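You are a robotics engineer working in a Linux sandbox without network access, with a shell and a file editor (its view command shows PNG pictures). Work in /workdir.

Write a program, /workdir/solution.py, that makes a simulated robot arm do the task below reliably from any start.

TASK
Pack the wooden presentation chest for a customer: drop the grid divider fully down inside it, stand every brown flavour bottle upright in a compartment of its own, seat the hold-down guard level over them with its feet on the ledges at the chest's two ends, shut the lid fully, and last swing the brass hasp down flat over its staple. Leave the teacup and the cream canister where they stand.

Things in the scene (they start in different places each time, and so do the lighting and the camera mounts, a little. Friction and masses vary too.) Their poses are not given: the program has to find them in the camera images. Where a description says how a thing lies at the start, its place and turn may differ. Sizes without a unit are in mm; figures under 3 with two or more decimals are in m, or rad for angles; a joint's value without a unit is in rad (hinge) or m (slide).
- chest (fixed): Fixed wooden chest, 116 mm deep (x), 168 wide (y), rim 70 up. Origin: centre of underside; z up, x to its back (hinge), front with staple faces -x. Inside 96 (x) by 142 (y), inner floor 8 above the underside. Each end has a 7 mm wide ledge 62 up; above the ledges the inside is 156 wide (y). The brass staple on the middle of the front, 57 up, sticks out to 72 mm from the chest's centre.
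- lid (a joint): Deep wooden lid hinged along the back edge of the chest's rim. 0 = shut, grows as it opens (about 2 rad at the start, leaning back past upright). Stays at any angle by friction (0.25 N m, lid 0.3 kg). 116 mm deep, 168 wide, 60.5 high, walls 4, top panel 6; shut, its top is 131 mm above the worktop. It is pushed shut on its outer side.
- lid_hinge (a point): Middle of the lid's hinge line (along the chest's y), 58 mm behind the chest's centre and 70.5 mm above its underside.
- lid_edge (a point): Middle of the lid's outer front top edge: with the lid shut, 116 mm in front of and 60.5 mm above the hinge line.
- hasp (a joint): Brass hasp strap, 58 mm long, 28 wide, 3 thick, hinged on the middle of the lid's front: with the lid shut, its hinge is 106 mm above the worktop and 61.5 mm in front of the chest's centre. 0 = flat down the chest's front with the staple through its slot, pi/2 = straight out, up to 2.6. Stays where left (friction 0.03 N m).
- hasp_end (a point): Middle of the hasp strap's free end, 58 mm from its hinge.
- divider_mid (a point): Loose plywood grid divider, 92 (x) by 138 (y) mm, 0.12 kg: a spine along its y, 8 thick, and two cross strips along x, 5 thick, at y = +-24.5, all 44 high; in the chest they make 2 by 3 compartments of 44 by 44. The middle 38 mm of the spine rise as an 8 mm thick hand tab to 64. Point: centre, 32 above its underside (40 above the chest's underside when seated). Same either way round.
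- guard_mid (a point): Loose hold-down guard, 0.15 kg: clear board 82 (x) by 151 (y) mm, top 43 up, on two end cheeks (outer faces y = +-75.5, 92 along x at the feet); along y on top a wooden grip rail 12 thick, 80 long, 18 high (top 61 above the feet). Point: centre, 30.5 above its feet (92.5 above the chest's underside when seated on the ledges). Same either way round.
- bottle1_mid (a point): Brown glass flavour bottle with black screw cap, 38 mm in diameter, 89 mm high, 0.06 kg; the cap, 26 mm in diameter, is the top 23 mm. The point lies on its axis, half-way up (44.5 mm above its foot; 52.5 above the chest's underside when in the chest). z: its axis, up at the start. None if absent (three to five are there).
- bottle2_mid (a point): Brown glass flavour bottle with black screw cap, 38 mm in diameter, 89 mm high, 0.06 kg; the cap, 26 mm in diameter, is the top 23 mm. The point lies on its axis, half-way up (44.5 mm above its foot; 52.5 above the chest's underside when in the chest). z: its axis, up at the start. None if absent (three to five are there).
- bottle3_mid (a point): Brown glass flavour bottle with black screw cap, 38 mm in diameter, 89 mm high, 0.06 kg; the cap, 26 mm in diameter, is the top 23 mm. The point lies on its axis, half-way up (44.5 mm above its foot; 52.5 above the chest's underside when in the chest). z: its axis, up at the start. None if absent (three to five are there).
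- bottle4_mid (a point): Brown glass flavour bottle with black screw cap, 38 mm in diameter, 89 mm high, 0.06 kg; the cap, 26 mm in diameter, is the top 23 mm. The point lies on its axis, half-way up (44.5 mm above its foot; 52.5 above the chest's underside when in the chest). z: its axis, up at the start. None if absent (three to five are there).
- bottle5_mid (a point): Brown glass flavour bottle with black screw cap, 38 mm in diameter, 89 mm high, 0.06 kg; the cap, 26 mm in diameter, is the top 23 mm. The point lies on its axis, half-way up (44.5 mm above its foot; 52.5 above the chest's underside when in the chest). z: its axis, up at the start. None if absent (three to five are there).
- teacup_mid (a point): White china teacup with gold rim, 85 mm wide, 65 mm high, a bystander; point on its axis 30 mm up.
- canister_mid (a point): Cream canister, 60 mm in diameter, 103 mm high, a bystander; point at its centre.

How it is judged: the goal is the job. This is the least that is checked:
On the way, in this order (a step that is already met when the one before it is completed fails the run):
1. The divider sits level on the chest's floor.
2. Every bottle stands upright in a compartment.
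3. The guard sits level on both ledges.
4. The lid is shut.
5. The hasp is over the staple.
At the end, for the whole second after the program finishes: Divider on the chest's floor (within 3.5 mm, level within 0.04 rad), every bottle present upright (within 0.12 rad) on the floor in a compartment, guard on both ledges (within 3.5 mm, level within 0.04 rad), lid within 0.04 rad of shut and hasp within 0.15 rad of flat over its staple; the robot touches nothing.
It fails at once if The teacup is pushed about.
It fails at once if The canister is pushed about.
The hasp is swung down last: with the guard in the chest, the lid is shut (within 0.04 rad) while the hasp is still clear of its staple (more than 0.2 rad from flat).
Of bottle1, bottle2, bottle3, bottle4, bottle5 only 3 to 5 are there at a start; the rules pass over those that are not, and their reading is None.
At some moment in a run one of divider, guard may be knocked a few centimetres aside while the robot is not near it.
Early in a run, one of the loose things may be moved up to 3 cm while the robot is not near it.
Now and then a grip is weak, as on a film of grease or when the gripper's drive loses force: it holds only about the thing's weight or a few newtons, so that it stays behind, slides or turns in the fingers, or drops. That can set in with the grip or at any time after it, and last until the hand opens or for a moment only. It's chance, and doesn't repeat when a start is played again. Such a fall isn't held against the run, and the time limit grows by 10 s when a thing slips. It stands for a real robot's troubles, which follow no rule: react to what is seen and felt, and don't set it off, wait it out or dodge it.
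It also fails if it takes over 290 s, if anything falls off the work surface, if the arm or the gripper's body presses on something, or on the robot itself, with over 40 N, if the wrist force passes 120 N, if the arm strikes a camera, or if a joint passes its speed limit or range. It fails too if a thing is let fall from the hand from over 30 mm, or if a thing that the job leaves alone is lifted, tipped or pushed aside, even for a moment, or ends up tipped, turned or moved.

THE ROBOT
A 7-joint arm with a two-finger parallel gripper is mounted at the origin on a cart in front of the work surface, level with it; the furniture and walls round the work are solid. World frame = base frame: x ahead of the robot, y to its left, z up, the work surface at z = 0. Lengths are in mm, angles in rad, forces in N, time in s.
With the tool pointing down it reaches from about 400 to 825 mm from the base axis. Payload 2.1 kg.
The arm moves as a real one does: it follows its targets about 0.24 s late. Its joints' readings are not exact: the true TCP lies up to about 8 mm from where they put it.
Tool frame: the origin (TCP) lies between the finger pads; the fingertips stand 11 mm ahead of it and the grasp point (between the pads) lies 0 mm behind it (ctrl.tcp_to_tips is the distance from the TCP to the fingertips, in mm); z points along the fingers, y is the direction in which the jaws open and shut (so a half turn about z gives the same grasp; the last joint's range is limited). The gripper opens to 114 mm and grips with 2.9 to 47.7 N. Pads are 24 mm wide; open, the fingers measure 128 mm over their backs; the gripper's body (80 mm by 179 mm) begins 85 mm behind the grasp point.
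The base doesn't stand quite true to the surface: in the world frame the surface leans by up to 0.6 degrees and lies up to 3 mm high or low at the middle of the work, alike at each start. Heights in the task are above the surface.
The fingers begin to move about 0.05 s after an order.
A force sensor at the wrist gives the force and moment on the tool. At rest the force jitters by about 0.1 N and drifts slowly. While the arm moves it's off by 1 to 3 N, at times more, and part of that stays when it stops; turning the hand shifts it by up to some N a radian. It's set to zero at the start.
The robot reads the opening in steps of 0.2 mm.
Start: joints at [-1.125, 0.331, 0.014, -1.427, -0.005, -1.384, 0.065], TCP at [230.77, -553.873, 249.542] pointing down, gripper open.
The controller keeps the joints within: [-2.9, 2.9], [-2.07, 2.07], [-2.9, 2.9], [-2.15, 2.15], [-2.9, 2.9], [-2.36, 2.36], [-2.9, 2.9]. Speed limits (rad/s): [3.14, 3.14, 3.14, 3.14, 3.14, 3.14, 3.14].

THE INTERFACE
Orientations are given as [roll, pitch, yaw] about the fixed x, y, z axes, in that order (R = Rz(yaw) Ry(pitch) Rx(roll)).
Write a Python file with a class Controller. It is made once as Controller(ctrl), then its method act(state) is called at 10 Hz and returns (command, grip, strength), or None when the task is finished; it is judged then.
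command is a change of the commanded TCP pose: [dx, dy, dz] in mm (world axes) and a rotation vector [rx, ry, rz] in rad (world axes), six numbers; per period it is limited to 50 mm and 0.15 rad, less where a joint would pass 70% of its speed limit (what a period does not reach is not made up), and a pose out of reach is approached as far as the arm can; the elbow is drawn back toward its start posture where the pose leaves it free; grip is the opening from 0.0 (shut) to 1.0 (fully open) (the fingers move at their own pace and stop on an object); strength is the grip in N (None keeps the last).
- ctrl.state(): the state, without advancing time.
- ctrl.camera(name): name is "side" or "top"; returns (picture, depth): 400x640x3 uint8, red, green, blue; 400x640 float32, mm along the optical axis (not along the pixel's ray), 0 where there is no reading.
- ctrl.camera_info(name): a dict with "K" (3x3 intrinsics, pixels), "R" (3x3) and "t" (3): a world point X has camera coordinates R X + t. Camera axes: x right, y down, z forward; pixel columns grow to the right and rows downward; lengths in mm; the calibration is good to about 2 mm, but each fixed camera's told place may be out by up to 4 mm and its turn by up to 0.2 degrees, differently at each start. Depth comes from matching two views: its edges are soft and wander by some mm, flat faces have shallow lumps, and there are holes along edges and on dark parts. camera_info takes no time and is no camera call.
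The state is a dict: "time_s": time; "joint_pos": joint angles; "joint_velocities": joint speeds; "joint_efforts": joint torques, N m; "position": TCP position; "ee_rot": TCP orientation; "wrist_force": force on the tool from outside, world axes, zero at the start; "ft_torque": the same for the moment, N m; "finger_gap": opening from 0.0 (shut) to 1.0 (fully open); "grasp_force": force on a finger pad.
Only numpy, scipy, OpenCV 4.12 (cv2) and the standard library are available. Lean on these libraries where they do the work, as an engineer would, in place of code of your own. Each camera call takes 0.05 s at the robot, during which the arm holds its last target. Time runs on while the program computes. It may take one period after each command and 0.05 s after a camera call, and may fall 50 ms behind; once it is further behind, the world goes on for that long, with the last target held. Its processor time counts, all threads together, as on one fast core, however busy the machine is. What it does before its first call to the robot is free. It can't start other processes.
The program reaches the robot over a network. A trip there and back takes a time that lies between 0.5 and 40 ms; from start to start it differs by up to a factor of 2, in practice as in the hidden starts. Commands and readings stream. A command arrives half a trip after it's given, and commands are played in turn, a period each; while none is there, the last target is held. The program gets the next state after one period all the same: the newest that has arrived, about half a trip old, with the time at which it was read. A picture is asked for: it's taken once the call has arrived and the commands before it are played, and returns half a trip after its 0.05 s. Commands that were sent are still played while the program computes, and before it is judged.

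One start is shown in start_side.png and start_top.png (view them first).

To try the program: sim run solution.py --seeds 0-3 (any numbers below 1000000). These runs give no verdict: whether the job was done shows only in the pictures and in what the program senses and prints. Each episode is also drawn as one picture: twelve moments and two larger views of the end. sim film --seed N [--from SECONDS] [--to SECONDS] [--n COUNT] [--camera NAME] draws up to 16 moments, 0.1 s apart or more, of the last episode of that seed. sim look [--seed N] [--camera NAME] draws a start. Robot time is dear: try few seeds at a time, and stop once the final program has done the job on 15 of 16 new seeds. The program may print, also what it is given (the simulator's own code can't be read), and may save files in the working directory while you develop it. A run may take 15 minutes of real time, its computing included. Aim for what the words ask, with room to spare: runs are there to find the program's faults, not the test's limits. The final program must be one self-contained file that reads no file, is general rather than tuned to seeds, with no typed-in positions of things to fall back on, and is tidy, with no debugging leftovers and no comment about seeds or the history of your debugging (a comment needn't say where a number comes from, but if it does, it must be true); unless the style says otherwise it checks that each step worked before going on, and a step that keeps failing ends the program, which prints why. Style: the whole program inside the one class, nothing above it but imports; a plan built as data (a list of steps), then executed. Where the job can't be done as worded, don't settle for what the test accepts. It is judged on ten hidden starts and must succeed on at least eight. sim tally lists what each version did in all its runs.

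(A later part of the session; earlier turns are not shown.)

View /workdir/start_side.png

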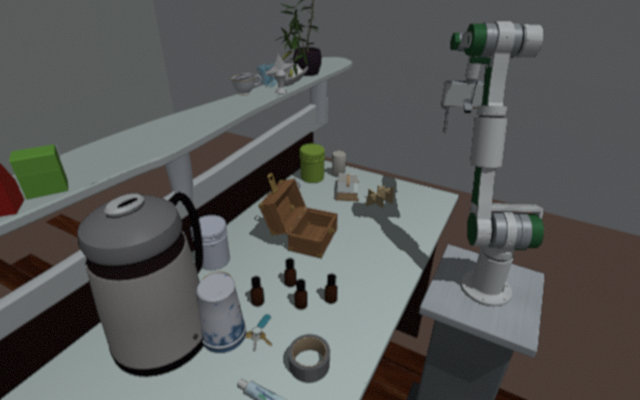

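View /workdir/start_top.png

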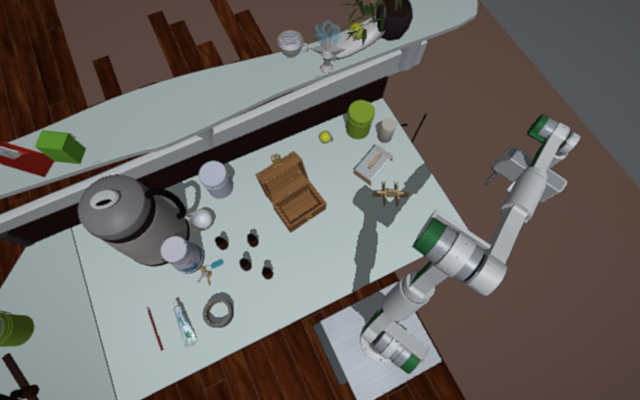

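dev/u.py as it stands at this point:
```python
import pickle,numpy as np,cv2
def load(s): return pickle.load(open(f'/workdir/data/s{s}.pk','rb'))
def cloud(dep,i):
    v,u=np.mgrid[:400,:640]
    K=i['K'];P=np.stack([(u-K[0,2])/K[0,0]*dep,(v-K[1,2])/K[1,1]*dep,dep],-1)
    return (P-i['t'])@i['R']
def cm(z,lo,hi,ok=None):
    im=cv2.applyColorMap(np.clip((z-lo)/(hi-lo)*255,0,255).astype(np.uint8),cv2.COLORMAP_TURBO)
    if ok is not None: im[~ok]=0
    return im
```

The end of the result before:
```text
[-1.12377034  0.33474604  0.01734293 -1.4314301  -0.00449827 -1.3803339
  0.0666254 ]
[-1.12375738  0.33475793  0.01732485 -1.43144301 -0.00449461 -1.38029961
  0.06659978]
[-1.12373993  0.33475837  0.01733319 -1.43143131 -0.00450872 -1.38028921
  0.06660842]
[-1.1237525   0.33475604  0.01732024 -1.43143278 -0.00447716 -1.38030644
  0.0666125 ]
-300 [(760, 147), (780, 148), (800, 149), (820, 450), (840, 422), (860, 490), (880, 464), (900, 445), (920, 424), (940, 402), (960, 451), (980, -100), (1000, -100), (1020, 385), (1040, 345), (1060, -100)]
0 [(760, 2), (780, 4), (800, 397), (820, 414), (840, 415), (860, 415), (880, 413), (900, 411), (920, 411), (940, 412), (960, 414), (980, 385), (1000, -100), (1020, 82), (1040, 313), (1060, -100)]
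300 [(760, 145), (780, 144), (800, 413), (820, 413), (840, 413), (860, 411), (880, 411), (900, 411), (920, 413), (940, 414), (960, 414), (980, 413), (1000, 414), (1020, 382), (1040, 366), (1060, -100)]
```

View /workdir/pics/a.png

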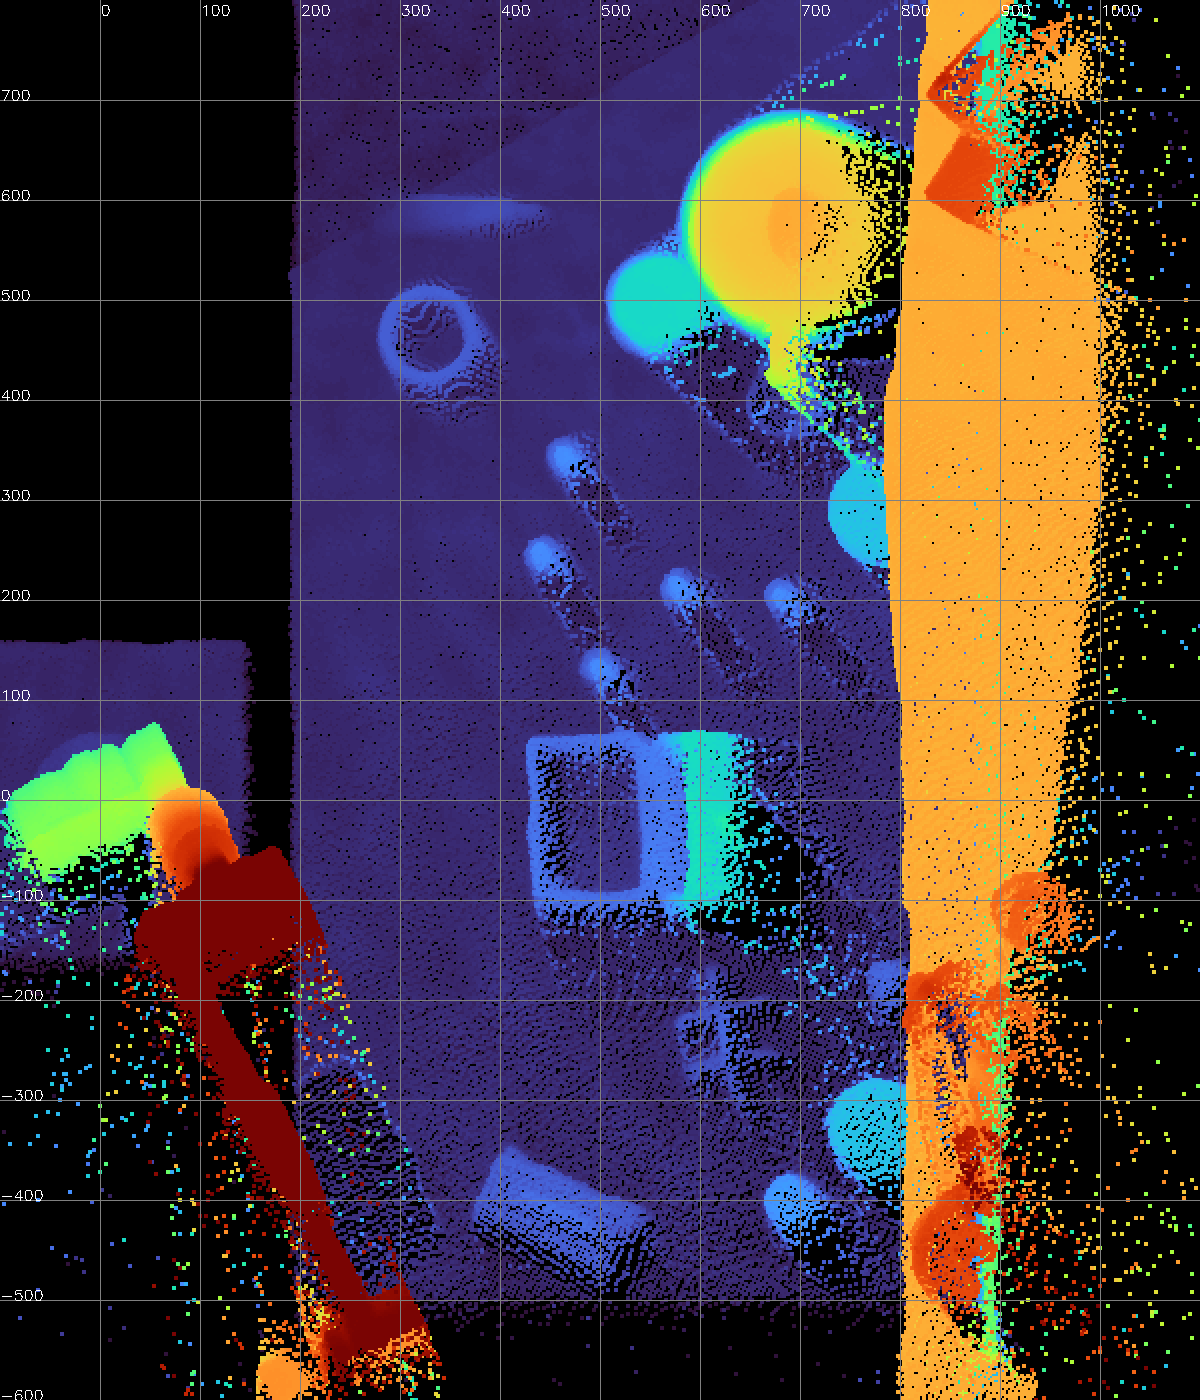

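```bash
cd /workdir; cat > dev/e1.py <<'E'
import numpy as np, pickle
from scipy.spatial.transform import Rotation as Ro
def down(yaw,tilt=0,tdir=0):
    return Ro.from_rotvec(np.array([-np.sin(tdir),np.cos(tdir),0])*-tilt)*Ro.from_euler('xyz',[np.pi,0,yaw])
class Controller:
    def __init__(s, ctrl):
        s.c=ctrl; s.g=s.run(); s.log=[]; s.pics=[]; s.grip=1.; s.f=20; s.tag=''
    def act(s, st):
        s.st=st
        if not s.log: s.p=st['position'].copy(); s.R=Ro.from_euler('xyz',st['ee_rot'])
        try: c=next(s.g)
        except StopIteration:
            pickle.dump((s.log,s.pics),open('/workdir/data/e1.pk','wb')); return None
        s.p=s.p+c[:3]; s.R=Ro.from_rotvec(c[3:])*s.R
        s.log.append(dict(st,cp=s.p.copy(),cR=s.R.as_rotvec(),tag=s.tag,g=s.grip))
        return c,s.grip,s.f
    def wait(s,n):
        for _ in range(n): yield np.zeros(6)
    def go(s,p,R=None,v=250,w=1.0,n=8):
        R=R or s.R
        d=np.r_[np.array(p)-s.p,(R*s.R.inv()).as_rotvec()]
        N=max(2,int(np.ceil(10*1.5*max(np.linalg.norm(d[:3])/v,np.linalg.norm(d[3:])/w))))
        u=np.linspace(0,1,N+1);u=3*u**2-2*u**3
        for k in np.diff(u): yield d*k
        yield from s.wait(n)
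        print(s.tag,np.round(s.st['position']-s.p,2),(Ro.from_euler('xyz',s.st['ee_rot'])*s.R.inv()).as_rotvec().round(4),s.st['joint_pos'].round(2),s.st['wrist_force'].round(1))
    def pic(s):
        s.pics.append((s.st,{n:(s.c.camera(n),s.c.camera_info(n)) for n in ('top','side')}))
    def touch(s,d,v,thr=6,mx=40):
        f0=s.st['wrist_force'].copy();d=np.array(d,float)
        for _ in range(int(mx/v*10)):
            yield np.r_[d*v/10,0,0,0]
            if -(s.st['wrist_force']-f0)@d>thr: break
        yield from s.wait(8)
    def run(s):
        s.tag='a';yield from s.go([400,-300,280],down(-.6))
        s.pic()
        s.tag='b';yield from s.go([490,-20,280],down(0))
        s.pic();s.grip=0
        yield from s.wait(15)
        s.tag='c';yield from s.go([490,-20,100],down(0))
        s.tag='c';yield from s.go([490,-20,32],down(0))
        s.tag='tz';yield from s.touch([0,0,-1],6,4)
        s.tag='c';yield from s.go([490,-20,55],down(0))
        s.tag='c';yield from s.go([467,-20,55],down(0))
        s.tag='tx';yield from s.touch([-1,0,0],6,4)
        s.tag='c';yield from s.go([490,25,55],down(0))
        s.tag='ty';yield from s.touch([0,1,0],6,4)
        s.tag='c';yield from s.go([490,-20,55],down(0))
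        s.tag='c';yield from s.go([490,-20,280],down(0))
        s.tag='d';yield from s.go([400,250,280],down(1.5))
        s.pic()
        s.tag='e';yield from s.go([230,520,420],down(.45))
        s.pic();s.grip=.4;yield from s.wait(10);s.pic()
        s.tag='f';yield from s.go([230,520,420],down(2.02))
        s.pic();s.grip=0;yield from s.wait(10);s.pic()
        s.tag='g';yield from s.go([230,620,520],down(1.2,.8,1.2))
        s.pic()
        s.tag='h';yield from s.go([230,520,420],down(1.2,.6,2.8))
        s.pic()
E
sim run dev/e1.py --seeds 3; ls pics
```

```text
seed 3: ran (47.21 s, 0.06 s of it while the program computed)
  peaks (forces smoothed over 0.04 s; joint_speed as a share of its limit): {'wrist_N': 10.81, 'joint_speed': 0.38}
  printed:
    a [-2.82 -1.    4.72] [-0.0041 -0.0038 -0.0032] [-0.68  0.09  0.12 -1.64 -0.01 -1.4   0.04] [-0.8  0.  -1. ]
    b [-2.26 -1.54  4.48] [-0.0015 -0.0051 -0.0032] [-0.15  0.06  0.19 -1.68 -0.01 -1.4   0.05] [-0.9 -0.  -0.7]
    c [-2.52 -1.26  4.36] [-0.001  -0.0047 -0.0028] [ 0.03  0.22  0.   -1.92 -0.   -1.    0.04] [-1.1  0.1 -0.8]
    c [-2.39 -1.24  4.5 ] [-0.001  -0.0049 -0.0028] [ 0.05  0.32 -0.03 -1.98  0.01 -0.84  0.03] [-0.9 -0.1 -0.3]
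    c [-2.3  -1.27  4.3 ] [-0.001  -0.0049 -0.003 ] [ 0.09  0.29 -0.07 -1.95  0.02 -0.89  0.01] [-1.  -0.2 -0.5]
    c [-0.84 -1.36  4.5 ] [-0.0013 -0.009  -0.0028] [ 0.11  0.25 -0.08 -2.    0.02 -0.88  0.01] [-1.5 -0.5 -0.3]
    c [-2.26 -0.73  4.42] [-0.0009 -0.005  -0.0021] [ 0.18  0.29 -0.06 -1.95  0.02 -0.89  0.11] [-0.8 -0.2 -0.6]
    c [-2.15 -0.94  4.49] [-0.0005 -0.0051 -0.0029] [ 0.12  0.3  -0.1  -1.95  0.04 -0.89  0.  ] [-0.5 -0.  -0.5]
    c [-2.28 -1.28  4.37] [-0.001  -0.0049 -0.0029] [ 0.1   0.1  -0.08 -1.64  0.01 -1.4   0.03] [-0.6  0.1 -0.8]
    d [-1.69 -2.16  4.47] [ 0.0046 -0.0015 -0.0047] [ 0.54  0.03  0.1  -1.71 -0.   -1.4  -0.86] [-1.  -1.3 -0.3]
    e [-0.13 -2.51  4.5 ] [ 0.0007 -0.0056 -0.0081] [ 1.07  0.23  0.2  -1.17 -0.05 -1.75  0.82] [-1.2 -0.5 -0.3]
    f [-2.54 -1.93  4.43] [ 0.0045  0.0013 -0.0025] [ 1.1   0.23  0.17 -1.17 -0.04 -1.75 -0.77] [-1.1 -1.1 -0.1]
    g [-2.24 -1.63  4.79] [ 0.0055 -0.0002 -0.0032] [ 1.27 -0.06  0.04 -1.5  -0.1  -0.91  0.15] [-1.1 -1.1 -0.5]
    h [-1.45 -0.35  4.09] [ 0.002  -0.0018 -0.0046] [ 0.86  0.33  0.05 -1.12  0.57 -1.84 -0.17] [-1.4 -0.8  0.1]
seed 3 drawn, picture: /workdir/pics/film_14_3.png
1 run
a.png
b.png
film_14_3.png
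look_1.png
```

```bash
cd /workdir; cat > dev/a1.py <<'E'
import sys;sys.path.insert(0,'dev')
from u import *
np.set_printoptions(suppress=True,linewidth=200,precision=2)
L,P=pickle.load(open('data/e1.pk','rb'))
off=np.array([-2.24,-1.25,4.47])
for i,l in enumerate(L):
    if i<32 or l['tag'][0]=='t' or 48<i<66: print(l['tag'],'%.2f'%l['time_s'],l['cp']+off,l['position']-l['cp']-off,l['wrist_force'],l['ft_torque'],round(l['finger_gap']*114,1),round(l['grasp_force'],1))
ims=[]
for st,p in P[3:]:
    (im,dep),i=p['side'];c=i['K']@(i['R']@(st['position']+[0,0,70])+i['t']);c=(c/c[2])[:2]
    ims.append(cv2.resize(cv2.getRectSubPix(im,(130,170),tuple(c)),None,fx=4,fy=4,interpolation=cv2.INTER_CUBIC))
cv2.imwrite('pics/a.png',np.vstack([np.hstack(ims[:3]),np.hstack(ims[3:6])])[...,::-1])
E
python3 dev/a1.py
```

View /workdir/pics/a.png

View /workdir/pics/film_14_3.png

```text
a 0.00 [ 232.12 -551.85  249.81] [ 0.9  -0.78 -4.75] [0. 0. 0.] [-0. -0. -0.] 114.0 0.0
a 0.10 [ 235.94 -546.06  250.61] [-2.64 -6.45 -5.56] [-0.03 -0.29 -0.16] [-0.01 -0.02  0.  ] 114.0 0.0
a 0.20 [ 241.95 -536.97  251.87] [ -8.82 -15.56  -6.75] [-0.24 -0.41  0.01] [-0.03  0.   -0.01] 114.0 0.0
a 0.30 [ 249.86 -525.    253.53] [-16.61 -26.13  -6.63] [-0.47  0.11 -1.01] [-0.02  0.01  0.  ] 114.0 0.0
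a 0.40 [ 259.38 -510.6   255.52] [-25.34 -36.    -6.55] [-0.66 -0.25 -0.72] [-0.02  0.03 -0.  ] 114.0 0.0
a 0.50 [ 270.22 -494.21  257.79] [-29.74 -43.36  -6.79] [-1.31 -2.13  0.2 ] [-0.02  0.01 -0.01] 114.0 0.0
a 0.60 [ 282.07 -476.27  260.27] [-33.42 -50.02  -7.15] [-0.76  0.76  0.44] [-0.02  0.02 -0.  ] 114.0 0.0
a 0.70 [ 294.66 -457.23  262.9 ] [-36.33 -55.36  -7.55] [ 0.25  0.46 -0.16] [-0.01 -0.   -0.01] 114.0 0.0
a 0.80 [ 307.68 -437.52  265.62] [-38.56 -59.41  -7.92] [-0.74  0.53 -2.38] [-0.01  0.01  0.  ] 114.0 0.0
a 0.90 [ 320.85 -417.6   268.38] [-40.05 -62.13  -8.2 ] [ 0.33  1.62 -1.69] [-0.    0.02 -0.  ] 114.0 0.0
a 1.00 [ 333.88 -397.89  271.1 ] [-40.64 -63.56  -8.36] [-0.52  0.59 -1.14] [-0.    0.    0.01] 114.0 0.0
a 1.10 [ 346.47 -378.85  273.74] [-40.36 -63.6   -8.34] [ 0.59  0.25 -1.62] [0.01 0.01 0.01] 114.0 0.0
a 1.20 [ 358.32 -360.92  276.22] [-39.2  -61.88  -8.16] [-0.69 -0.48 -1.33] [ 0.01  0.02 -0.  ] 114.0 0.0
a 1.30 [ 369.15 -344.53  278.49] [-36.62 -58.34  -7.78] [-0.36 -0.87 -0.64] [0.01 0.01 0.01] 114.0 0.0
a 1.40 [ 378.67 -330.13  280.48] [-33.31 -53.44  -7.14] [-0.01 -0.62 -0.74] [ 0.02  0.   -0.01] 114.0 0.0
a 1.50 [ 386.59 -318.16  282.13] [-29.98 -47.82  -6.38] [-1.42  0.2  -2.08] [ 0.01 -0.   -0.01] 114.0 0.0
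a 1.60 [ 392.6  -309.06  283.39] [-25.69 -40.8   -5.46] [-1.14 -1.13  1.81] [ 0.02 -0.   -0.01] 114.0 0.0
a 1.70 [ 396.42 -303.28  284.19] [-20.37 -32.29  -4.33] [0.36 0.23 1.29] [ 0.02  0.   -0.  ] 114.0 0.0
a 1.80 [ 397.76 -301.25  284.47] [-14.02 -22.28  -2.97] [-0.   -0.68 -0.63] [ 0.02  0.   -0.01] 114.0 0.0
a 1.90 [ 397.76 -301.25  284.47] [ -8.06 -12.92  -1.7 ] [-0.26 -0.7  -1.88] [ 0.02  0.   -0.01] 114.0 0.0
a 2.00 [ 397.76 -301.25  284.47] [-4.   -6.57 -0.85] [-0.72  0.21  0.15] [ 0.    0.01 -0.  ] 114.0 0.0
a 2.10 [ 397.76 -301.25  284.47] [-1.28 -2.31 -0.59] [-1.09 -0.04 -0.5 ] [0.02 0.   0.  ] 114.0 0.0
a 2.20 [ 397.76 -301.25  284.47] [-0.84 -0.77 -0.6 ] [-0.73  0.02 -0.73] [ 0.01  0.01 -0.  ] 114.0 0.0
a 2.30 [ 397.76 -301.25  284.47] [-1.01 -0.08 -0.6 ] [-0.5  -0.18 -0.57] [0.01 0.01 0.01] 114.0 0.0
a 2.40 [ 397.76 -301.25  284.47] [-1.31  0.38 -0.59] [-0.87 -0.28 -0.06] [ 0.01  0.01 -0.01] 114.0 0.0
a 2.50 [ 397.76 -301.25  284.47] [-1.39  0.58 -0.25] [-0.73 -0.56 -0.87] [ 0.    0.01 -0.01] 114.0 0.0
a 2.60 [ 397.76 -301.25  284.47] [-0.93  0.39  0.24] [-0.61 -0.06 -0.87] [ 0.01 -0.   -0.01] 114.0 0.0
b 2.70 [ 398.56 -298.75  284.47] [-1.38 -2.25  0.25] [-0.82  0.01 -1.  ] [ 0.01  0.01 -0.  ] 114.0 0.0
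b 2.91 [ 400.85 -291.65  284.47] [-3.25 -9.49  0.05] [-0.82 -0.29 -0.8 ] [-0.    0.01 -0.  ] 114.0 0.0
b 3.01 [ 404.43 -280.51  284.47] [ -6.61 -20.02   0.01] [-0.79 -0.43 -0.71] [-0.  0. -0.] 114.0 0.0
b 3.11 [ 409.12 -265.91  284.47] [-10.44 -33.27   0.  ] [-1.05 -0.23 -1.19] [-0.05  0.    0.  ] 114.0 0.0
b 3.21 [ 414.74 -248.44  284.47] [-15.38 -46.63   0.35] [-1.45 -1.81 -0.35] [-0.09  0.06 -0.  ] 114.0 0.0
b 5.01 [487.76 -21.25 284.47] [-0.27 -0.69 -0.07] [-1.2  -0.09 -0.63] [0.01 0.01 0.  ] 114.0 0.0
b 5.11 [487.76 -21.25 284.47] [-0.13 -0.56 -0.04] [-1.03 -0.4  -0.59] [0.   0.01 0.  ] 114.0 0.0
b 5.21 [487.76 -21.25 284.47] [-0.07 -0.49 -0.01] [-1.16 -0.15 -0.81] [ 0.02  0.01 -0.  ] 114.0 0.0
b 5.31 [487.76 -21.25 284.47] [-0.04 -0.46  0.01] [-0.94 -0.03 -0.79] [0.01 0.02 0.  ] 114.0 0.0
b 5.41 [487.76 -21.25 284.47] [-0.02 -0.29  0.01] [-0.92 -0.02 -0.74] [0.02 0.01 0.  ] 114.0 0.0
b 5.61 [487.76 -21.25 284.47] [-0.   -0.1   0.02] [-0.82 -0.03 -0.63] [0.01 0.01 0.01] 111.1 0.0
b 5.71 [487.76 -21.25 284.47] [-0.01 -0.05 -0.  ] [-0.81  0.04 -0.57] [ 0.    0.01 -0.  ] 99.3 0.0
b 5.81 [487.76 -21.25 284.47] [-0.   -0.04  0.  ] [-0.8  -0.11 -0.62] [0.01 0.01 0.  ] 86.0 0.0
b 5.91 [487.76 -21.25 284.47] [ 0.   -0.02  0.02] [-0.77 -0.03 -0.71] [ 0.01  0.01 -0.  ] 72.5 0.0
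b 6.01 [487.76 -21.25 284.47] [-0.01 -0.02  0.02] [-0.8   0.01 -0.74] [-0.    0.02 -0.  ] 58.9 0.0
b 6.11 [487.76 -21.25 284.47] [-0.    0.    0.01] [-0.81 -0.02 -0.57] [ 0.02  0.01 -0.01] 45.3 0.0
b 6.21 [487.76 -21.25 284.47] [-0.01 -0.    0.02] [-0.76 -0.17 -0.59] [ 0.01  0.   -0.  ] 31.8 0.0
b 6.31 [487.76 -21.25 284.47] [-0.01 -0.01  0.  ] [-0.76  0.01 -0.55] [0.01 0.   0.  ] 18.2 0.0
b 6.41 [487.76 -21.25 284.47] [-0.   -0.01  0.01] [-0.57  0.13 -0.69] [0.01 0.01 0.01] 4.9 0.0
b 6.51 [487.76 -21.25 284.47] [-0.02  0.01  0.  ] [-0.67  0.01 -0.48] [0.   0.   0.01] 0.6 0.0
b 6.61 [487.76 -21.25 284.47] [-0.    0.01  0.01] [-0.8   0.04 -0.69] [ 0.01  0.02 -0.  ] 0.5 0.0
b 6.71 [487.76 -21.25 284.47] [-0.    0.02 -0.  ] [-0.72 -0.02 -0.7 ] [ 0.   -0.   -0.01] 0.5 0.0
tz 10.21 [487.76 -21.25  35.87] [-0.15  0.01  0.63] [-0.94 -0.06 -0.26] [ 0.03  0.   -0.  ] 0.5 0.0
tz 10.31 [487.76 -21.25  35.27] [-0.34  0.03  1.06] [-1.2  -0.43 -0.33] [ 0.    0.01 -0.  ] 0.5 0.0
tz 10.41 [487.76 -21.25  34.67] [-0.43  0.01  1.39] [-1.09 -0.18 -0.68] [0.01 0.02 0.  ] 0.5 0.0
tz 10.51 [487.76 -21.25  34.07] [-0.4   0.02  1.6 ] [-1.38 -0.01 -0.23] [ 0.01  0.02 -0.01] 0.5 0.0
tz 10.61 [487.76 -21.25  33.47] [-0.35  0.01  1.71] [-1.1  -0.17 -0.57] [ 0.    0.01 -0.  ] 0.5 0.0
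tz 10.71 [487.76 -21.25  32.87] [-0.23 -0.01  1.81] [-0.84 -0.08 -0.61] [ 0.01  0.02 -0.  ] 0.5 0.0
tz 10.81 [487.76 -21.25  32.27] [-0.1   0.01  1.9 ] [-1.13  0.09 -0.59] [ 0.01  0.01 -0.  ] 0.5 0.0
tz 10.91 [487.76 -21.25  31.67] [0.02 0.01 1.96] [-1.04 -0.17 -0.22] [ 0.01  0.01 -0.01] 0.5 0.0
tz 11.01 [487.76 -21.25  31.07] [0.16 0.01 2.04] [-0.75  0.12 -0.47] [ 0.    0.01 -0.  ] 0.5 0.0
tz 11.11 [487.76 -21.25  30.47] [0.32 0.03 2.14] [-1.02 -0.1  -0.45] [0.01 0.01 0.  ] 0.5 0.0
tz 11.21 [487.76 -21.25  29.87] [0.46 0.02 2.2 ] [-0.73  0.07 -0.3 ] [ 0.01  0.01 -0.01] 0.5 0.0
tz 11.31 [487.76 -21.25  29.27] [0.6  0.03 2.27] [-0.82 -0.03 -0.87] [0.01 0.01 0.  ] 0.5 0.0
tz 11.41 [487.76 -21.25  28.67] [0.31 0.02 2.13] [-0.97  0.13 -0.64] [0.   0.02 0.  ] 0.5 0.0
tz 11.51 [487.76 -21.25  28.07] [0.17 0.02 2.05] [-1.16  0.16 -0.85] [0.01 0.01 0.  ] 0.5 0.0
tz 11.61 [487.76 -21.25  27.47] [0.1  0.   2.02] [-1.07  0.11 -0.7 ] [ 0.01  0.01 -0.  ] 0.5 0.0
tz 11.71 [487.76 -21.25  26.87] [0.06 0.02 2.  ] [-1.26  0.26 -0.47] [0.01 0.02 0.  ] 0.5 0.0
tz 11.81 [487.76 -21.25  26.27] [ 0.02 -0.01  1.99] [-1.53  0.02 -1.01] [ 0.01  0.01 -0.  ] 0.5 0.0
tz 11.91 [487.76 -21.25  25.67] [ 0.01 -0.    1.97] [-0.76 -0.15 -0.75] [0.01 0.02 0.01] 0.5 0.0
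tz 12.01 [487.76 -21.25  25.07] [-0.    0.01  1.97] [-0.85 -0.03 -0.92] [0.   0.01 0.01] 0.5 0.0
tz 12.11 [487.76 -21.25  24.47] [0.   0.01 1.97] [-0.94 -0.03 -0.41] [ 0.01  0.01 -0.01] 0.5 0.0
tz 12.21 [487.76 -21.25  23.87] [0.   0.   1.97] [-1.16  0.05 -0.34] [-0.    0.01 -0.  ] 0.5 0.0
tz 12.31 [487.76 -21.25  23.27] [0.01 0.01 1.97] [-1.01  0.01 -0.44] [ 0.01  0.02 -0.  ] 0.5 0.0
tz 12.41 [487.76 -21.25  22.67] [-0.    0.01  1.97] [-0.78 -0.3  -0.36] [ 0.    0.02 -0.  ] 0.5 0.0
tz 12.51 [487.76 -21.25  22.07] [-0.01 -0.01  1.97] [-1.23  0.05 -0.55] [0.   0.02 0.  ] 0.5 0.0
tz 12.61 [487.76 -21.25  21.47] [-0.   -0.01  1.96] [-0.92  0.14 -0.79] [0.01 0.01 0.  ] 0.5 0.0
tz 12.71 [487.76 -21.25  20.87] [-0.    0.    1.97] [-0.96  0.2  -0.68] [0.01 0.01 0.  ] 0.5 0.0
tz 12.81 [487.76 -21.25  20.27] [-0.01  0.01  1.97] [-1.19  0.01 -0.26] [0.01 0.01 0.01] 0.5 0.0
tz 12.91 [487.76 -21.25  19.67] [ 0.01 -0.01  1.97] [-0.87  0.28 -0.65] [0.01 0.02 0.  ] 0.5 0.0
tz 13.01 [487.76 -21.25  19.07] [-0.01  0.01  1.96] [-1.    0.11 -0.63] [ 0.    0.02 -0.  ] 0.5 0.0
tz 13.11 [487.76 -21.25  18.47] [-0.    0.01  1.97] [-1.18 -0.06 -0.73] [ 0.01  0.02 -0.  ] 0.5 0.0
tz 13.21 [487.76 -21.25  17.87] [-0.02 -0.02  1.96] [-1.3   0.27 -0.52] [0.   0.01 0.  ] 0.5 0.0
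tz 13.31 [487.76 -21.25  17.27] [0.01 0.   1.97] [-1.37 -0.08 -0.53] [ 0.01  0.02 -0.  ] 0.5 0.0
tz 13.41 [487.76 -21.25  16.67] [0.01 0.   2.07] [-1.06 -0.04  0.89] [ 0.03  0.03 -0.  ] 0.5 0.8
tz 13.51 [487.76 -21.25  16.67] [-0.02 -0.01  1.99] [-1.02  0.24  4.15] [ 0.03  0.03 -0.01] 0.5 2.4
tz 13.61 [487.76 -21.25  16.67] [-0.01  0.01  1.95] [-1.11  0.28  7.02] [ 0.03  0.03 -0.  ] 0.5 4.0
tz 13.71 [487.76 -21.25  16.67] [-0.02  0.01  1.93] [-1.03  0.19  8.53] [ 0.04  0.03 -0.01] 0.5 4.7
tz 13.81 [487.76 -21.25  16.67] [-0.05  0.01  1.91] [-1.2   0.13  9.27] [0.03 0.03 0.  ] 0.5 5.0
tz 13.91 [487.76 -21.25  16.67] [-0.05  0.01  1.9 ] [-1.01  0.33  9.54] [0.04 0.03 0.  ] 0.5 5.1
tz 14.01 [487.76 -21.25  16.67] [-0.03  0.03  1.93] [-1.09  0.28  9.8 ] [ 0.03  0.02 -0.  ] 0.5 5.2
tz 14.11 [487.76 -21.25  16.67] [-0.04  0.02  1.91] [-1.03  0.38  9.83] [ 0.03  0.02 -0.01] 0.5 5.3
tz 14.21 [487.76 -21.25  16.67] [-0.05  0.01  1.9 ] [-1.08  0.25 10.08] [ 0.03  0.01 -0.  ] 0.5 5.4
tx 16.41 [464.16 -21.25  59.47] [ 2.   -0.11  0.03] [-1.54 -0.51 -0.35] [-0.    0.01 -0.  ] 0.5 0.0
tx 16.51 [463.56 -21.25  59.47] [ 2.55 -0.07  0.02] [-1.61 -0.4  -0.34] [0.01 0.02 0.  ] 0.5 0.0
tx 16.61 [462.96 -21.25  59.47] [ 2.44 -0.06 -0.02] [-1.14  0.05 -0.41] [ 0.01  0.02 -0.  ] 0.5 0.0
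tx 16.71 [462.36 -21.25  59.47] [ 2.34 -0.05  0.01] [-1.14 -0.53 -0.27] [0.01 0.02 0.01] 0.5 0.0
tx 16.81 [461.76 -21.25  59.47] [ 2.23 -0.02  0.02] [-1.4  -0.18 -1.02] [0.   0.02 0.  ] 0.5 0.0
tx 16.91 [461.16 -21.25  59.47] [ 2.14 -0.02  0.02] [-1.3   0.36 -0.61] [0.02 0.02 0.  ] 0.5 0.0
tx 17.01 [460.56 -21.25  59.47] [ 2.06 -0.01  0.02] [-1.08  0.14 -0.27] [ 0.02  0.02 -0.01] 0.5 0.0
tx 17.11 [459.96 -21.25  59.47] [ 1.95 -0.01  0.02] [-0.58  0.14 -0.13] [0.01 0.01 0.  ] 0.5 0.0
tx 17.21 [459.36 -21.25  59.47] [1.86 0.   0.02] [-0.47  0.04 -0.39] [0.02 0.01 0.01] 0.5 0.0
tx 17.31 [458.76 -21.25  59.47] [ 1.73 -0.01  0.01] [-0.52  0.13 -0.61] [ 0.02 -0.    0.01] 0.5 0.0
tx 17.41 [458.16 -21.25  59.47] [ 1.81 -0.02  0.01] [-0.92  0.09 -0.33] [0.02 0.01 0.  ] 0.5 0.0
tx 17.51 [457.56 -21.25  59.47] [ 1.87 -0.01  0.02] [-0.84  0.06 -0.73] [ 0.01 -0.   -0.  ] 0.5 0.0
tx 17.61 [456.96 -21.25  59.47] [ 1.88 -0.02  0.01] [-0.93  0.24 -0.32] [ 0.02  0.01 -0.  ] 0.5 0.0
tx 17.71 [456.36 -21.25  59.47] [1.91 0.01 0.01] [-0.41  0.34 -0.24] [0.01 0.01 0.  ] 0.5 0.0
tx 17.81 [455.76 -21.25  59.47] [ 1.93 -0.    0.02] [-0.8   0.37 -0.34] [-0.  0. -0.] 0.5 0.0
tx 17.91 [455.16 -21.25  59.47] [ 1.93  0.   -0.  ] [-1.03  0.25 -0.71] [ 0.01  0.01 -0.  ] 0.5 0.0
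tx 18.01 [454.56 -21.25  59.47] [1.95 0.   0.02] [-0.64 -0.03 -0.46] [0.02 0.01 0.  ] 0.5 0.0
tx 18.11 [453.96 -21.25  59.47] [ 1.95 -0.    0.02] [-1.02 -0.32 -0.63] [0.02 0.01 0.01] 0.5 0.0
tx 18.21 [453.36 -21.25  59.47] [ 1.96 -0.    0.02] [-0.22 -0.4  -0.22] [-0.   -0.   -0.01] 0.5 0.0
tx 18.31 [452.76 -21.25  59.47] [1.95 0.   0.01] [-0.27 -0.08 -0.05] [ 0.  0. -0.] 0.5 0.0
tx 18.41 [452.16 -21.25  59.47] [ 1.96 -0.    0.03] [-0.58 -0.4  -0.19] [ 0.  0. -0.] 0.5 0.0
tx 18.51 [451.56 -21.25  59.47] [1.95 0.   0.01] [-0.06 -0.55 -0.25] [ 0.    0.01 -0.01] 0.5 0.0
tx 18.61 [450.96 -21.25  59.47] [ 2.05 -0.01  0.02] [ 0.03 -0.2  -0.62] [ 0.01 -0.04 -0.  ] 0.5 0.0
tx 18.71 [450.36 -21.25  59.47] [2.56 0.09 0.07] [ 0.22  0.42 -2.12] [ 0.05 -0.22  0.04] 0.5 0.5
tx 18.81 [449.76 -21.25  59.47] [3.16 0.07 0.12] [ 1.6  -0.16 -2.85] [-0.01 -0.47  0.01] 0.5 1.1
tx 18.91 [449.76 -21.25  59.47] [3.13 0.06 0.16] [ 3.36 -0.25 -4.04] [-0.04 -0.81  0.03] 0.5 1.9
tx 19.01 [449.76 -21.25  59.47] [3.1  0.05 0.2 ] [ 4.82 -0.58 -5.83] [-0.07 -1.17  0.04] 0.5 2.7
tx 19.11 [449.76 -21.25  59.47] [3.09 0.07 0.23] [ 5.54 -0.67 -6.56] [-0.09 -1.32  0.04] 0.5 3.1
tx 19.21 [449.76 -21.25  59.47] [3.07 0.06 0.22] [ 5.91 -0.7  -6.78] [-0.09 -1.37  0.03] 0.5 3.2
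tx 19.31 [449.76 -21.25  59.47] [3.08 0.05 0.24] [ 5.95 -0.8  -6.9 ] [-0.1  -1.4   0.05] 0.5 3.2
tx 19.41 [449.76 -21.25  59.47] [3.09 0.06 0.25] [ 5.87 -0.77 -6.78] [-0.1  -1.4   0.04] 0.5 3.3
tx 19.51 [449.76 -21.25  59.47] [3.09 0.05 0.24] [ 6.   -0.94 -6.84] [-0.1  -1.41  0.05] 0.5 3.3
tx 19.61 [449.76 -21.25  59.47] [3.1  0.05 0.25] [ 5.83 -0.82 -6.83] [-0.11 -1.41  0.05] 0.5 3.3
ty 20.91 [487.76  24.35  59.47] [-0.02 -0.08 -0.05] [-0.82 -0.17 -0.61] [ 0.01  0.01 -0.  ] 0.5 0.0
ty 21.01 [487.76  24.95  59.47] [ 0.04 -0.62 -0.03] [-0.84  0.01 -0.68] [0.01 0.01 0.  ] 0.5 0.0
ty 21.11 [487.76  25.55  59.47] [ 0.05 -1.32 -0.01] [-0.96 -0.07 -0.55] [-0.    0.02 -0.01] 0.5 0.0
ty 21.21 [487.76  26.15  59.47] [ 0.05 -1.8  -0.  ] [-0.61 -0.11 -0.65] [0.   0.02 0.  ] 0.5 0.0
ty 21.31 [487.76  26.75  59.47] [ 0.05 -2.11  0.01] [-0.83 -0.15 -0.5 ] [0.01 0.01 0.01] 0.5 0.0
ty 21.41 [487.76  27.35  59.47] [-0.02 -2.2  -0.01] [-0.77 -0.19 -0.36] [ 0.01 -0.   -0.01] 0.5 0.0
ty 21.51 [487.76  27.95  59.47] [-0.01 -2.12  0.  ] [-0.75  0.04 -0.24] [ 0.   -0.    0.01] 0.5 0.0
ty 21.61 [487.76  28.55  59.47] [ 0.01 -2.04  0.01] [-1.12 -0.33 -0.47] [ 0.01  0.02 -0.  ] 0.5 0.0
ty 21.71 [487.76  29.15  59.47] [ 0.01 -1.98  0.01] [-0.7  -0.12 -0.24] [ 0.01  0.01 -0.  ] 0.5 0.0
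ty 21.81 [487.76  29.75  59.47] [ 0.01 -1.96 -0.  ] [-0.67 -0.21 -0.04] [0.   0.01 0.  ] 0.5 0.0
ty 21.91 [487.76  30.35  59.47] [-0.03 -1.93 -0.01] [-0.72  0.12 -0.44] [ 0.01  0.01 -0.01] 0.5 0.0
ty 22.01 [487.76  30.95  59.47] [-0.03 -1.95  0.01] [-0.78  0.05 -0.43] [0.01 0.01 0.  ] 0.5 0.0
ty 22.11 [487.76  31.55  59.47] [-0.02 -1.95 -0.01] [-0.58 -0.44 -0.61] [ 0.    0.02 -0.01] 0.5 0.0
ty 22.21 [487.76  32.15  59.47] [-0.01 -1.95  0.  ] [-0.77 -0.28 -0.54] [0.01 0.01 0.  ] 0.5 0.0
ty 22.31 [487.76  32.75  59.47] [-0.01 -1.96 -0.01] [-1.04  0.12 -0.27] [ 0.01  0.   -0.  ] 0.5 0.0
ty 22.41 [487.76  33.35  59.47] [ 0.01 -1.94  0.  ] [-1.11  0.09 -0.12] [0.01 0.01 0.  ] 0.5 0.0
ty 22.51 [487.76  33.95  59.47] [-0.03 -1.96 -0.  ] [-1.28  0.03 -0.13] [ 0.    0.02 -0.  ] 0.5 0.0
ty 22.61 [487.76  34.55  59.47] [-0.02 -1.96  0.  ] [-0.8  -0.38 -0.23] [-0.    0.01 -0.01] 0.5 0.0
ty 22.71 [487.76  35.15  59.47] [ 0.   -1.96  0.01] [-0.92 -0.2  -0.07] [ 0.01  0.01 -0.  ] 0.5 0.0
ty 22.81 [487.76  35.75  59.47] [-0.   -1.96  0.  ] [-0.91 -0.06 -0.47] [ 0.01 -0.   -0.  ] 0.5 0.0
ty 22.91 [487.76  36.35  59.47] [ 0.01 -1.96  0.01] [-0.78  0.16 -0.33] [ 0.01  0.01 -0.  ] 0.5 0.0
ty 23.01 [487.76  36.95  59.47] [-0.04 -1.96 -0.01] [-0.29 -0.32 -0.5 ] [ 0.01  0.   -0.  ] 0.5 0.0
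ty 23.11 [487.76  37.55  59.47] [-0.02 -1.96  0.  ] [-0.8  -0.02 -0.52] [ 0.01  0.01 -0.01] 0.5 0.0
ty 23.21 [487.76  38.15  59.47] [-0.01 -1.95  0.  ] [-0.55  0.03 -0.26] [0.02 0.   0.  ] 0.5 0.0
ty 23.31 [487.76  38.75  59.47] [-0.01 -1.95  0.  ] [-0.18  0.02 -0.44] [ 0.01  0.02 -0.  ] 0.5 0.0
ty 23.41 [487.76  39.35  59.47] [ 0.02 -1.97  0.01] [-0.51 -0.33 -0.67] [0.02 0.   0.  ] 0.5 0.0
ty 23.51 [487.76  39.95  59.47] [-0.02 -1.95 -0.01] [-0.77 -0.21 -0.76] [ 0.01  0.   -0.  ] 0.5 0.0
ty 23.61 [487.76  40.55  59.47] [-0.01 -1.96  0.01] [-0.58 -0.2  -0.69] [ 0.01  0.01 -0.  ] 0.5 0.0
ty 23.71 [487.76  41.15  59.47] [ 0.01 -1.95  0.01] [-0.81 -0.14 -0.62] [ 0.02  0.01 -0.  ] 0.5 0.0
ty 23.81 [487.76  41.75  59.47] [ 0.   -1.95 -0.  ] [-0.92  0.22 -0.5 ] [ 0.01  0.01 -0.01] 0.5 0.0
ty 23.91 [487.76  42.35  59.47] [ 0.04 -2.51  0.01] [-0.81  0.34 -0.26] [ 0.01  0.01 -0.  ] 0.5 0.0
ty 24.01 [487.76  42.95  59.47] [ 0.04 -3.04  0.02] [-0.82  0.12 -0.38] [-0.05  0.01 -0.01] 0.5 0.3
ty 24.11 [487.76  43.55  59.47] [ 0.02 -3.6   0.02] [-0.75 -1.14 -0.49] [-0.22 -0.01  0.  ] 0.5 0.6
ty 24.21 [487.76  44.15  59.47] [ 0.04 -4.18  0.07] [-0.71 -1.18 -0.75] [-0.23 -0.01  0.01] 0.5 0.6
ty 24.31 [487.76  44.75  59.47] [ 0.05 -4.74  0.08] [-0.77 -2.2  -1.19] [-0.45 -0.05  0.02] 0.5 1.1
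ty 24.41 [487.76  45.35  59.47] [ 0.02 -5.38  0.11] [-0.76 -1.58 -1.23] [-0.38 -0.04  0.02] 0.5 0.9
ty 24.51 [487.76  45.95  59.47] [-0.03 -6.01  0.12] [-0.56 -1.91 -1.51] [-0.37 -0.09  0.02] 0.5 0.9
ty 24.61 [487.76  46.55  59.47] [-0.02 -6.52  0.11] [-0.3  -3.53 -1.84] [-0.76 -0.13  0.03] 0.5 1.8
ty 24.71 [487.76  46.55  59.47] [-0.03 -6.48  0.1 ] [-0.02 -5.67 -1.99] [-1.13 -0.16  0.04] 0.5 2.7
ty 24.81 [487.76  46.55  59.47] [-0.02 -6.43  0.1 ] [-0.12 -6.53 -2.2 ] [-1.34 -0.18  0.05] 0.5 3.2
ty 24.91 [487.76  46.55  59.47] [-0.03 -6.41  0.11] [ 0.1  -7.05 -2.23] [-1.46 -0.2   0.04] 0.5 3.5
ty 25.01 [487.76  46.55  59.47] [-0.03 -6.41  0.1 ] [ 0.01 -7.31 -2.04] [-1.53 -0.2   0.05] 0.5 3.7
ty 25.11 [487.76  46.55  59.47] [-0.02 -6.4   0.11] [ 0.15 -7.45 -2.13] [-1.57 -0.22  0.05] 0.5 3.8
ty 25.21 [487.76  46.55  59.47] [-0.02 -6.4   0.1 ] [ 0.07 -7.86 -2.07] [-1.62 -0.23  0.06] 0.5 3.9
ty 25.31 [487.76  46.55  59.47] [-0.02 -6.39  0.1 ] [ 0.07 -7.97 -2.11] [-1.65 -0.23  0.06] 0.5 4.0
ty 25.41 [487.76  46.55  59.47] [-0.01 -6.37  0.11] [ 0.18 -7.99 -2.11] [-1.7  -0.23  0.06] 0.5 4.1
```

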